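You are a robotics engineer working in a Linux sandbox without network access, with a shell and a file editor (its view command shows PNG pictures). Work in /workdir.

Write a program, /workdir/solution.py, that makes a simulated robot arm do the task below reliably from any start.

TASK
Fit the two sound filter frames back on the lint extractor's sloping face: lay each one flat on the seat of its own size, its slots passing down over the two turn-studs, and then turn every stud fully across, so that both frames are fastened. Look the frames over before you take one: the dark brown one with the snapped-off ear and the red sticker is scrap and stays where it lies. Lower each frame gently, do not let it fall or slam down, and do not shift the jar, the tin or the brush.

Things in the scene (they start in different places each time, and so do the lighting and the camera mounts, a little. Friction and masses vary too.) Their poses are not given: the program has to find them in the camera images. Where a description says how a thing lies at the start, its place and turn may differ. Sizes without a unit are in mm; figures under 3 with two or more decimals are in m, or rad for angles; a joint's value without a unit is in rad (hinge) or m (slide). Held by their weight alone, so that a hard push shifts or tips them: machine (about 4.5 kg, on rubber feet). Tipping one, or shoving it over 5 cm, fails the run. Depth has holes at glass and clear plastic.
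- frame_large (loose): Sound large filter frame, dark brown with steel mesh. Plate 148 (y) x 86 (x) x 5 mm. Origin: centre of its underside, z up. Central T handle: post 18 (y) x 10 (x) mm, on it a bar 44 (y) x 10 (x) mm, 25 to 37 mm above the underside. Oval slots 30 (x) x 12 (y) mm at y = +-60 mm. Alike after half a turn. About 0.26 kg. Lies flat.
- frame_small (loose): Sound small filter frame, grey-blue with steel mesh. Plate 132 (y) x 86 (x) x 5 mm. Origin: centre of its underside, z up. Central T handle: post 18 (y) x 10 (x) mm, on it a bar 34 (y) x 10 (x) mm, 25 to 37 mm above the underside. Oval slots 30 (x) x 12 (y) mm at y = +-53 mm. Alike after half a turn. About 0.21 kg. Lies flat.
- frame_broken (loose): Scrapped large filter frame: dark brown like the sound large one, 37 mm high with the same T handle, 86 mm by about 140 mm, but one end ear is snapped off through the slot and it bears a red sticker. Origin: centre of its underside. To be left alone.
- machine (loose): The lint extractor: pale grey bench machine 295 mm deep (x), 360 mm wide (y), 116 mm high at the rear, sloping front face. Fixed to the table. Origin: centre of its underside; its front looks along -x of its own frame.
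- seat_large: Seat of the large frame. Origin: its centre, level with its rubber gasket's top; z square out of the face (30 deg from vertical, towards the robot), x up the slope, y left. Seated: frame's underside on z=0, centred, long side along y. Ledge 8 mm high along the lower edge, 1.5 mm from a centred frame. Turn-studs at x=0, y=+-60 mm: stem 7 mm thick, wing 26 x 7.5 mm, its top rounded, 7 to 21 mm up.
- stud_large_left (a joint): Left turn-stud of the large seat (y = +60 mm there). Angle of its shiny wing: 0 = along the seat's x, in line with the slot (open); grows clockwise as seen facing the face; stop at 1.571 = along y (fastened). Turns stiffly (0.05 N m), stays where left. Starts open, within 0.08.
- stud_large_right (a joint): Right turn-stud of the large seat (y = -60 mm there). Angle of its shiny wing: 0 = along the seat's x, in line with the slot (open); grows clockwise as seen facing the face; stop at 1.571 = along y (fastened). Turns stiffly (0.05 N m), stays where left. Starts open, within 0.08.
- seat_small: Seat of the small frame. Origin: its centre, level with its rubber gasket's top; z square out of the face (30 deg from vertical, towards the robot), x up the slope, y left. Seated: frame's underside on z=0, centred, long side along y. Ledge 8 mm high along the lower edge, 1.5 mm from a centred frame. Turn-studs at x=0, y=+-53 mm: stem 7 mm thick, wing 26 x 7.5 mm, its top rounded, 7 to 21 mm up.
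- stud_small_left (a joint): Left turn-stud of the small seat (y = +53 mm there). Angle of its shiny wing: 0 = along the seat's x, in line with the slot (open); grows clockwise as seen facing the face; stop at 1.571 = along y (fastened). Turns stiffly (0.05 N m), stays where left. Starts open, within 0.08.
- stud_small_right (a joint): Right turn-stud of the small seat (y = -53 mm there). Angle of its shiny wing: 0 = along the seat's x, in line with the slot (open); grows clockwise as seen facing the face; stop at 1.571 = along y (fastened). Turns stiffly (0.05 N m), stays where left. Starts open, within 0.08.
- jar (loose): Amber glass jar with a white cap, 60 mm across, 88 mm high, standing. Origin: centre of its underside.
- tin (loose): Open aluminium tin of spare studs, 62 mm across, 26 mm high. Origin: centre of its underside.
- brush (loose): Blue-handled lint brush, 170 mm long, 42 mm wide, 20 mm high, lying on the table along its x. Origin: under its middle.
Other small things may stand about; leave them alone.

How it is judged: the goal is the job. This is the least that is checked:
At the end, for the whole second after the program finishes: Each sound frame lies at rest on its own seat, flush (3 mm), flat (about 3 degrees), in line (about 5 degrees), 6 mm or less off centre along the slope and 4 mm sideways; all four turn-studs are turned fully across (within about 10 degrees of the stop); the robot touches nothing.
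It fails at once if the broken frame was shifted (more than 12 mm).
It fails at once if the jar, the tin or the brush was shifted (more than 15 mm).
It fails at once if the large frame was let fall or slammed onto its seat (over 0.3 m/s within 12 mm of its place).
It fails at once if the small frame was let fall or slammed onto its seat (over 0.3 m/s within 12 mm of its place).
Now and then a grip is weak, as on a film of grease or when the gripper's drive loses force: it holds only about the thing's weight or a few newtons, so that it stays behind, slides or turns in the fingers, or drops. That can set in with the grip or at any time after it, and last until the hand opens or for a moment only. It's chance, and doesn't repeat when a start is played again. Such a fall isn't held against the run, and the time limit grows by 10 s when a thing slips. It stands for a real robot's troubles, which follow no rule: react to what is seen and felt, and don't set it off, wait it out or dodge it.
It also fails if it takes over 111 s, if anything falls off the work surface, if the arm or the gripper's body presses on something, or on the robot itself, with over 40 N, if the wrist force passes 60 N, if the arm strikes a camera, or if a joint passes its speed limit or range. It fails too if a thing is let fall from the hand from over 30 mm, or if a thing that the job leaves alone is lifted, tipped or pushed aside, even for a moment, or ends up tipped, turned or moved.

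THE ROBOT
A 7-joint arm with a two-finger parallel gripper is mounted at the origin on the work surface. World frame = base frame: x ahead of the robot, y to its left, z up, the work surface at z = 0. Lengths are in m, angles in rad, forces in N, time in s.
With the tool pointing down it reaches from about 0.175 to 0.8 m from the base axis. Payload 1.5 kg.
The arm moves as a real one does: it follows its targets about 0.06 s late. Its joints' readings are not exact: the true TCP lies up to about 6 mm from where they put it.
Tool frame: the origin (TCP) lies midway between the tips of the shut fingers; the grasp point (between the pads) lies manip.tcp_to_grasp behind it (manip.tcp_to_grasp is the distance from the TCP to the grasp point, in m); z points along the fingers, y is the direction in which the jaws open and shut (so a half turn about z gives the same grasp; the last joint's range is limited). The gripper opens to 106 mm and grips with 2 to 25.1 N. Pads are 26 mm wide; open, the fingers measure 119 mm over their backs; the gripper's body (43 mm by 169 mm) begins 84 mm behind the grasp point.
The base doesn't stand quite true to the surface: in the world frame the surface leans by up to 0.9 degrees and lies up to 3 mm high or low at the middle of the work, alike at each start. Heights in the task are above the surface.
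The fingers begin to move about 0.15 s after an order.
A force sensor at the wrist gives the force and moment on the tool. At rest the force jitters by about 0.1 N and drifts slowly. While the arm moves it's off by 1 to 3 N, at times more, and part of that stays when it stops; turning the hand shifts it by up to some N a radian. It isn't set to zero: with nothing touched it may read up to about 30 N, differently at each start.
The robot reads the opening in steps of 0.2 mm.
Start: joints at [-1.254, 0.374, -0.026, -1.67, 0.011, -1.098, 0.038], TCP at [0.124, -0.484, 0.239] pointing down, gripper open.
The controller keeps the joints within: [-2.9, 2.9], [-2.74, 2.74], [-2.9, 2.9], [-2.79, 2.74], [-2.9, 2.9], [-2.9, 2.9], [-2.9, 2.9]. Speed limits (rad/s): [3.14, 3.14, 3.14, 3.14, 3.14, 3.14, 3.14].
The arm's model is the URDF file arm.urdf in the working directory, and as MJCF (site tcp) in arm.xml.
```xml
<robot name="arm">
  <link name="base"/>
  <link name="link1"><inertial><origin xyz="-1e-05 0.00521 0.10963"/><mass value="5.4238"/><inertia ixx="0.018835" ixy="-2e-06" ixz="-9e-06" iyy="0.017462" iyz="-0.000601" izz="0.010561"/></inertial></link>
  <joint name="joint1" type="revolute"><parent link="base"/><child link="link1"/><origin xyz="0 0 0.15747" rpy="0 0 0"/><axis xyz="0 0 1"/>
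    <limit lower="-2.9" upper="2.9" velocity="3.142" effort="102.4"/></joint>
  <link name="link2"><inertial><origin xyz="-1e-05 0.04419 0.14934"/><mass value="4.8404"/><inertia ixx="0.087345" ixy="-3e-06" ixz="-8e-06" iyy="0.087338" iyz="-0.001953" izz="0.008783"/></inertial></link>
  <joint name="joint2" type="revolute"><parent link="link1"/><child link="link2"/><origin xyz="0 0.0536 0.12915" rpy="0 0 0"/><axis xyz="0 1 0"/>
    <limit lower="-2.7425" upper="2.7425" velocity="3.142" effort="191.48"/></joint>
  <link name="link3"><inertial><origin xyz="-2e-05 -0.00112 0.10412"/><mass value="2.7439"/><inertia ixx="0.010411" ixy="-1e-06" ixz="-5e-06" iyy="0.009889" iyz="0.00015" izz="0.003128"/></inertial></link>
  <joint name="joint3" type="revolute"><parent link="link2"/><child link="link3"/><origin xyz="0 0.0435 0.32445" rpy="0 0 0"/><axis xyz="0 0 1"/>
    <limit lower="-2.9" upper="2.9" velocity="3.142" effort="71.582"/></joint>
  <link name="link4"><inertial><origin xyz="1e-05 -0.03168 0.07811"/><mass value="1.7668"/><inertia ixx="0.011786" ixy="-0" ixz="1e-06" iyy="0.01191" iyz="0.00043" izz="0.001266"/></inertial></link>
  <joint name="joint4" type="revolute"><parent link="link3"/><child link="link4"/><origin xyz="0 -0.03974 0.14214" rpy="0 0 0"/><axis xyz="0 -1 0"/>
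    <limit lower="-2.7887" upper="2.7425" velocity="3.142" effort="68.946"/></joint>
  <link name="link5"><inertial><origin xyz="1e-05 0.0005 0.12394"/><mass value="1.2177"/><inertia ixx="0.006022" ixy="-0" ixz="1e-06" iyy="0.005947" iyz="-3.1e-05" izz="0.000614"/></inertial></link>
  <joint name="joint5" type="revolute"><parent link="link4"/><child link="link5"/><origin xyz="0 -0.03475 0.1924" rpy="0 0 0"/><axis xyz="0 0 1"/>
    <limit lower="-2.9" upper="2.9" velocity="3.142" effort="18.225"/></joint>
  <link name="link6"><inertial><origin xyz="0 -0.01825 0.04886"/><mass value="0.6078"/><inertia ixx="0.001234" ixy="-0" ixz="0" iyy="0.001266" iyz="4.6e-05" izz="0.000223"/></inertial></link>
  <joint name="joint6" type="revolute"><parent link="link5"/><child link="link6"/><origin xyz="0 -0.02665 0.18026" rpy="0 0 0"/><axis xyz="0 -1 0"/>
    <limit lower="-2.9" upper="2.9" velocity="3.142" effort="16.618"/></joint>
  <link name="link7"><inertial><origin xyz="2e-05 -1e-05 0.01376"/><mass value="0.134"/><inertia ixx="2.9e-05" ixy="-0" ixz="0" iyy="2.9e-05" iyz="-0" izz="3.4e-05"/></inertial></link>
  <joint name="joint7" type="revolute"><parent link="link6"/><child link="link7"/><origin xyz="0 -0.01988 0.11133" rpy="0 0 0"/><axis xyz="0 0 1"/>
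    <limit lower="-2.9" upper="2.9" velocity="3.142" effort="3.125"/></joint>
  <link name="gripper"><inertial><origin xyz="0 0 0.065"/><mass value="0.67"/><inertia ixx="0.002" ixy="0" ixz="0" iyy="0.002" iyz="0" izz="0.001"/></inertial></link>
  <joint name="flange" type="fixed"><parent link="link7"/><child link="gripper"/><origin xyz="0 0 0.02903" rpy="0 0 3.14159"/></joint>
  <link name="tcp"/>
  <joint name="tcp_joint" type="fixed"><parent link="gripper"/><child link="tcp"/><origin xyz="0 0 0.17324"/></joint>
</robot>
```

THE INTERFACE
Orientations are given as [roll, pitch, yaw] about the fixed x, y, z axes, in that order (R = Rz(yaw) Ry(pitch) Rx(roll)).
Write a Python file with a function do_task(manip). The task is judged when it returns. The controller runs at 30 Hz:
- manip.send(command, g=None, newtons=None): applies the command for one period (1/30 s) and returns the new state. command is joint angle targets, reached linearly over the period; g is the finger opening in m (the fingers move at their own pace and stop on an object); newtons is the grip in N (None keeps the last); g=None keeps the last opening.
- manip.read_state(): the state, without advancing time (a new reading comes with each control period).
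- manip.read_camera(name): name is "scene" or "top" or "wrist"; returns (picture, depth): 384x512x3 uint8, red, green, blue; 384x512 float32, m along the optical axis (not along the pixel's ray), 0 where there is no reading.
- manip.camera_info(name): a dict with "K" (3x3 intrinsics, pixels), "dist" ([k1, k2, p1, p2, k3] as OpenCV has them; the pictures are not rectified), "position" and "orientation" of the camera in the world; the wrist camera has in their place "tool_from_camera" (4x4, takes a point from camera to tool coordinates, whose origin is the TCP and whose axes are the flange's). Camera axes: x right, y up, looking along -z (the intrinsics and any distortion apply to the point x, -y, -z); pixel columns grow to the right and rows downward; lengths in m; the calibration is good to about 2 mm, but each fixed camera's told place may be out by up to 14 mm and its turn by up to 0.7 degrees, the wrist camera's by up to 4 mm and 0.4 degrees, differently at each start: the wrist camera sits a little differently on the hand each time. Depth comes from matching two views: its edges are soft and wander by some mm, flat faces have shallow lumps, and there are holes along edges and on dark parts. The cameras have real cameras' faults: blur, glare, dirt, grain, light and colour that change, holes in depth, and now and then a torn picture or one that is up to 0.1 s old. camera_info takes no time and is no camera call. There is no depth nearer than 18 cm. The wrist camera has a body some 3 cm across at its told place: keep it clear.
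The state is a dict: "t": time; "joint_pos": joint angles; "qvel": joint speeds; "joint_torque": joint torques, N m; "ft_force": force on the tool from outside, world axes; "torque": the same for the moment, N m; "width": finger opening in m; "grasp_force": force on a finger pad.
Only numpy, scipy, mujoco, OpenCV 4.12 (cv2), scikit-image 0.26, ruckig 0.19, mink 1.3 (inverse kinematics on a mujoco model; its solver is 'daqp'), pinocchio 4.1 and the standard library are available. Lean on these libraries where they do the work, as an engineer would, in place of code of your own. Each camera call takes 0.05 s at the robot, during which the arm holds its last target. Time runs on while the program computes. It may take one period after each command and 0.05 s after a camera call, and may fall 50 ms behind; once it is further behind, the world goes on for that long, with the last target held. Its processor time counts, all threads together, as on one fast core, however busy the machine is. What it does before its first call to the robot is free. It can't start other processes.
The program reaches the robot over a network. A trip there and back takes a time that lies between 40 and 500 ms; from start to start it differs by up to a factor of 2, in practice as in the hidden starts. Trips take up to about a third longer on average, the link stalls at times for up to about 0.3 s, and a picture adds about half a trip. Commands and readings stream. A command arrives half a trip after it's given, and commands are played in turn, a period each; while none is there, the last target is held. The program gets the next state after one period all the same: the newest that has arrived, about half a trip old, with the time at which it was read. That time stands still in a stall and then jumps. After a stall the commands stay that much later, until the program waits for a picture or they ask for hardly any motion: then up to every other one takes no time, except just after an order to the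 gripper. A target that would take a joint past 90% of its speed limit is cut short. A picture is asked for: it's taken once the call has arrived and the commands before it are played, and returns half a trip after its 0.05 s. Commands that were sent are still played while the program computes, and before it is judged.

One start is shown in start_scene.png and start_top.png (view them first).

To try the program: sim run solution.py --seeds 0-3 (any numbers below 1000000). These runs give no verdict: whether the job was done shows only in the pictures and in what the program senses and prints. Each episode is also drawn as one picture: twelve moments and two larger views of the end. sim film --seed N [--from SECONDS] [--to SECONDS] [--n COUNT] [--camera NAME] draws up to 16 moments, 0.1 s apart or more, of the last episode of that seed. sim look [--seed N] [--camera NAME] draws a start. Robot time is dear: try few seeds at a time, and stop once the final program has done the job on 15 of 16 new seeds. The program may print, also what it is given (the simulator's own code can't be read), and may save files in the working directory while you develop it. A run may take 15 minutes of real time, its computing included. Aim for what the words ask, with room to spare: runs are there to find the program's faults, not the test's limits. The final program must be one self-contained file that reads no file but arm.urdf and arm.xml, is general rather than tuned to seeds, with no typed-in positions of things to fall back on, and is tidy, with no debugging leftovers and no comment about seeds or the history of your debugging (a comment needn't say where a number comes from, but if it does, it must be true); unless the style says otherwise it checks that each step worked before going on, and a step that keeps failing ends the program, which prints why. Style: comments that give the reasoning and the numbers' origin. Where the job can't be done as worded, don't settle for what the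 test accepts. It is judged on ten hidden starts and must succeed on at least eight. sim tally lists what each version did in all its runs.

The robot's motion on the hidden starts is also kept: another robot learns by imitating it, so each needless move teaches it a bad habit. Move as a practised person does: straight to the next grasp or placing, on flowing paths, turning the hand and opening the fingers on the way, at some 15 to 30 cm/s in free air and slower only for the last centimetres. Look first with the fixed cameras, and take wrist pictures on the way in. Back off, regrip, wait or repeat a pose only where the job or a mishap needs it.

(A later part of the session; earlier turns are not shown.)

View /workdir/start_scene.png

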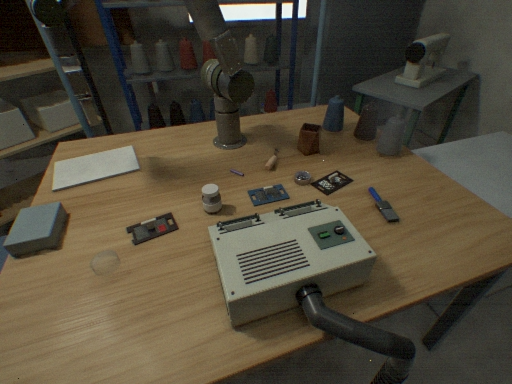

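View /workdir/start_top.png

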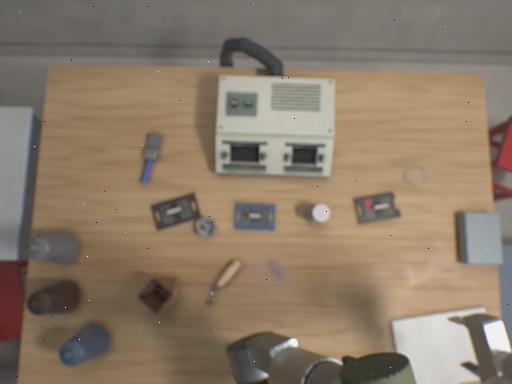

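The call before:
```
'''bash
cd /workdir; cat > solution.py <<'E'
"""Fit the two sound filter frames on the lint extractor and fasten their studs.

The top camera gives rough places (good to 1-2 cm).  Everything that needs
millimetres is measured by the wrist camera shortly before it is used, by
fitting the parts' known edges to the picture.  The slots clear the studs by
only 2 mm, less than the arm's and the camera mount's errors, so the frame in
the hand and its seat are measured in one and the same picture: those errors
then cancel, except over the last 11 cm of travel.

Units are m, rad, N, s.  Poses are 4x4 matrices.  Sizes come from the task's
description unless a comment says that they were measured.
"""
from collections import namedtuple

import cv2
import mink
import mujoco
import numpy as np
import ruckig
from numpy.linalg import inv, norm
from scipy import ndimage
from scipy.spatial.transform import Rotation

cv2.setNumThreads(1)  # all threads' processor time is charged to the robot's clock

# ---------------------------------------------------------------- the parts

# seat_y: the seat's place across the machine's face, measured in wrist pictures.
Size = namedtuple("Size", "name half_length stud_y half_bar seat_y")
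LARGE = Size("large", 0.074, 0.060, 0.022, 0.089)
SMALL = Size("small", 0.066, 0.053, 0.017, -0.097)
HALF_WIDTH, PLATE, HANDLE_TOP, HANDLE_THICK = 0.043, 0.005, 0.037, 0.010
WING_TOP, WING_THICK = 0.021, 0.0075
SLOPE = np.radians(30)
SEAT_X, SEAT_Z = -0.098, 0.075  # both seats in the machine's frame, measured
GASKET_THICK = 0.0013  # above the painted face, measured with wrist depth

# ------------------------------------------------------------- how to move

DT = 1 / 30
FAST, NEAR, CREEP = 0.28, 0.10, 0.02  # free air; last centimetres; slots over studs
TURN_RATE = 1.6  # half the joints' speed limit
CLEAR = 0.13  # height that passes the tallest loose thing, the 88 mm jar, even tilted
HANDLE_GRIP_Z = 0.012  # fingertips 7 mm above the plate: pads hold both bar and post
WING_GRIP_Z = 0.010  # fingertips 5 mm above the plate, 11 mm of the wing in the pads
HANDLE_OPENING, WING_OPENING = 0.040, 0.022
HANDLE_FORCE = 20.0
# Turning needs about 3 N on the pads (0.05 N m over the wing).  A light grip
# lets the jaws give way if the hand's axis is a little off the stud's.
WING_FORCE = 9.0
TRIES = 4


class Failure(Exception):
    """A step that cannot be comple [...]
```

View /workdir/o.png

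```text
0.3848001956939697 [0.72 0.04] 8.292594298261271 [(array([ 0.45, -0.26]), 0.05), (array([0.48, 0.35]), 0.13), (array([0.44, 0.03]), 0.6)]
    [-3.42 -2.87  1.4 ] 0.8706896551724138
    [-3.42  4.   -1.86] 0.25862068965517243
    [-0.46 -2.94 -3.13] 0.5948275862068966
    [ 2.78  1.58 -2.39] 0.40086206896551724
0.3424408435821533 [ 0.71 -0.04] 0.01231565820899686 [(array([ 0.48, -0.06]), 0.07), (array([ 0.49, -0.31]), 0.09), (array([0.47, 0.28]), 0.32)]
    [-1.62  0.18  0.37] 0.8275862068965517
    [-1.61  0.18  0.38] 0.8275862068965517
    [ 2.05 -3.13 13.67] 0.3706896551724138
    [0.52 1.85 6.59] 0.4224137931034483
0.3617222309112549 [0.74 0.01] -7.698245137768757 [(array([ 0.46, -0.34]), 0.08), (array([0.5 , 0.03]), 0.08), (array([0.42, 0.36]), 0.4)]
    [-4.79  0.66  2.59] 0.8275862068965517
    [-4.74  0.66  2.52] 0.8189655172413793
    [  3.72  -3.95 -10.47] 0.375
    [-4.52  0.67  2.21] 0.7974137931034483
0.34961867332458496 [0.7  0.02] -9.199726781917573 [(array([0.48, 0.33]), 0.05), (array([ 0.46, -0.36]), 0.6), (array([0.44, 0.04]), 0.06)]
    [-0.59 -3.36  0.97] 0.31896551724137934
    [-4.    1.34  1.17] 0.8706896551724138
    [ 0.97 -2.75  5.17] 0.4051724137931034
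    [-1.89  2.92  7.05] 0.41379310344827586
None 0.09123492240905762 0.6925626 [(0.7310126582278481), (0.6858108108108109)]
('large', array([435.62,  37.82,  12.93]), np.float32(0.100498855)) 0.09478235244750977 0.14398968 [(0.8037974683544303), (0.7094594594594594)]
('small', array([469.2 , 332.5 ,  -1.55]), np.float32(0.029001523)) 0.09506678581237793 0.15509424 [(0.6487341772151899), (0.9290540540540541)]
4 large [596.1  128.25  71.03] [ -0.72 -29.68  -5.96] [(0.10067963334471007), (0.02845072540849726)]
5 large [596.8  127.5   74.07] [ -0.71 -29.96  -5.9 ] [(0.11651802220259315), (0.05485884623263974)]
7 large [581.47 137.65  63.01] [ -0.07 -28.74  -4.65] [(0.04388099584412037), (0.025646187096496395)]
7 small [565.83 -50.59  64.  ] [ -0.13 -28.71  -4.59] [(0.0390704060808866), (0.048401306079650305)]
9 large [593.65 125.22  70.23] [ -0.49 -29.36  -5.9 ] [(0.021864790009123895), (0.10006898873971352)]
9 small [573.72 -59.87  71.58] [ -0.42 -29.36  -5.91] [(0.029293568484268787), (0.026945548855612303)]
('small', array([ 469.18, -269.06,    4.25]), np.float32(0.055238593)) 0.09921050071716309 0.22043829 [(0.6962025316455697), (0.9256756756756757)]
None 0.0981748104095459 0.8627357 [(0.6360759493670886), (0.6824324324324325)]
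('large', array([489.97, 334.89,  -5.43]), np.float32(0.22724228)) 0.09417915344238281 0.15126447 [(0.8670886075949367), (0.7702702702702703)]
4 large [621.39 109.42  73.17] [ -0.4  -29.47   6.86] [(0.013438085126868055), (0.011950561150702461)]
7 small [638.77 -77.97  73.4 ] [ -0.32 -29.25   6.63] [(0.04929652380112277), (0.05345509268050479)]
9 large [617.71 109.21  69.26] [ -0.41 -29.22   6.86] [(0.05217770216622002), (0.0578989603249386)]
9 small [639.49 -76.25  70.27] [ -0.46 -29.2    6.9 ] [(0.044642823559171665), (0.12444574939100148)]
```

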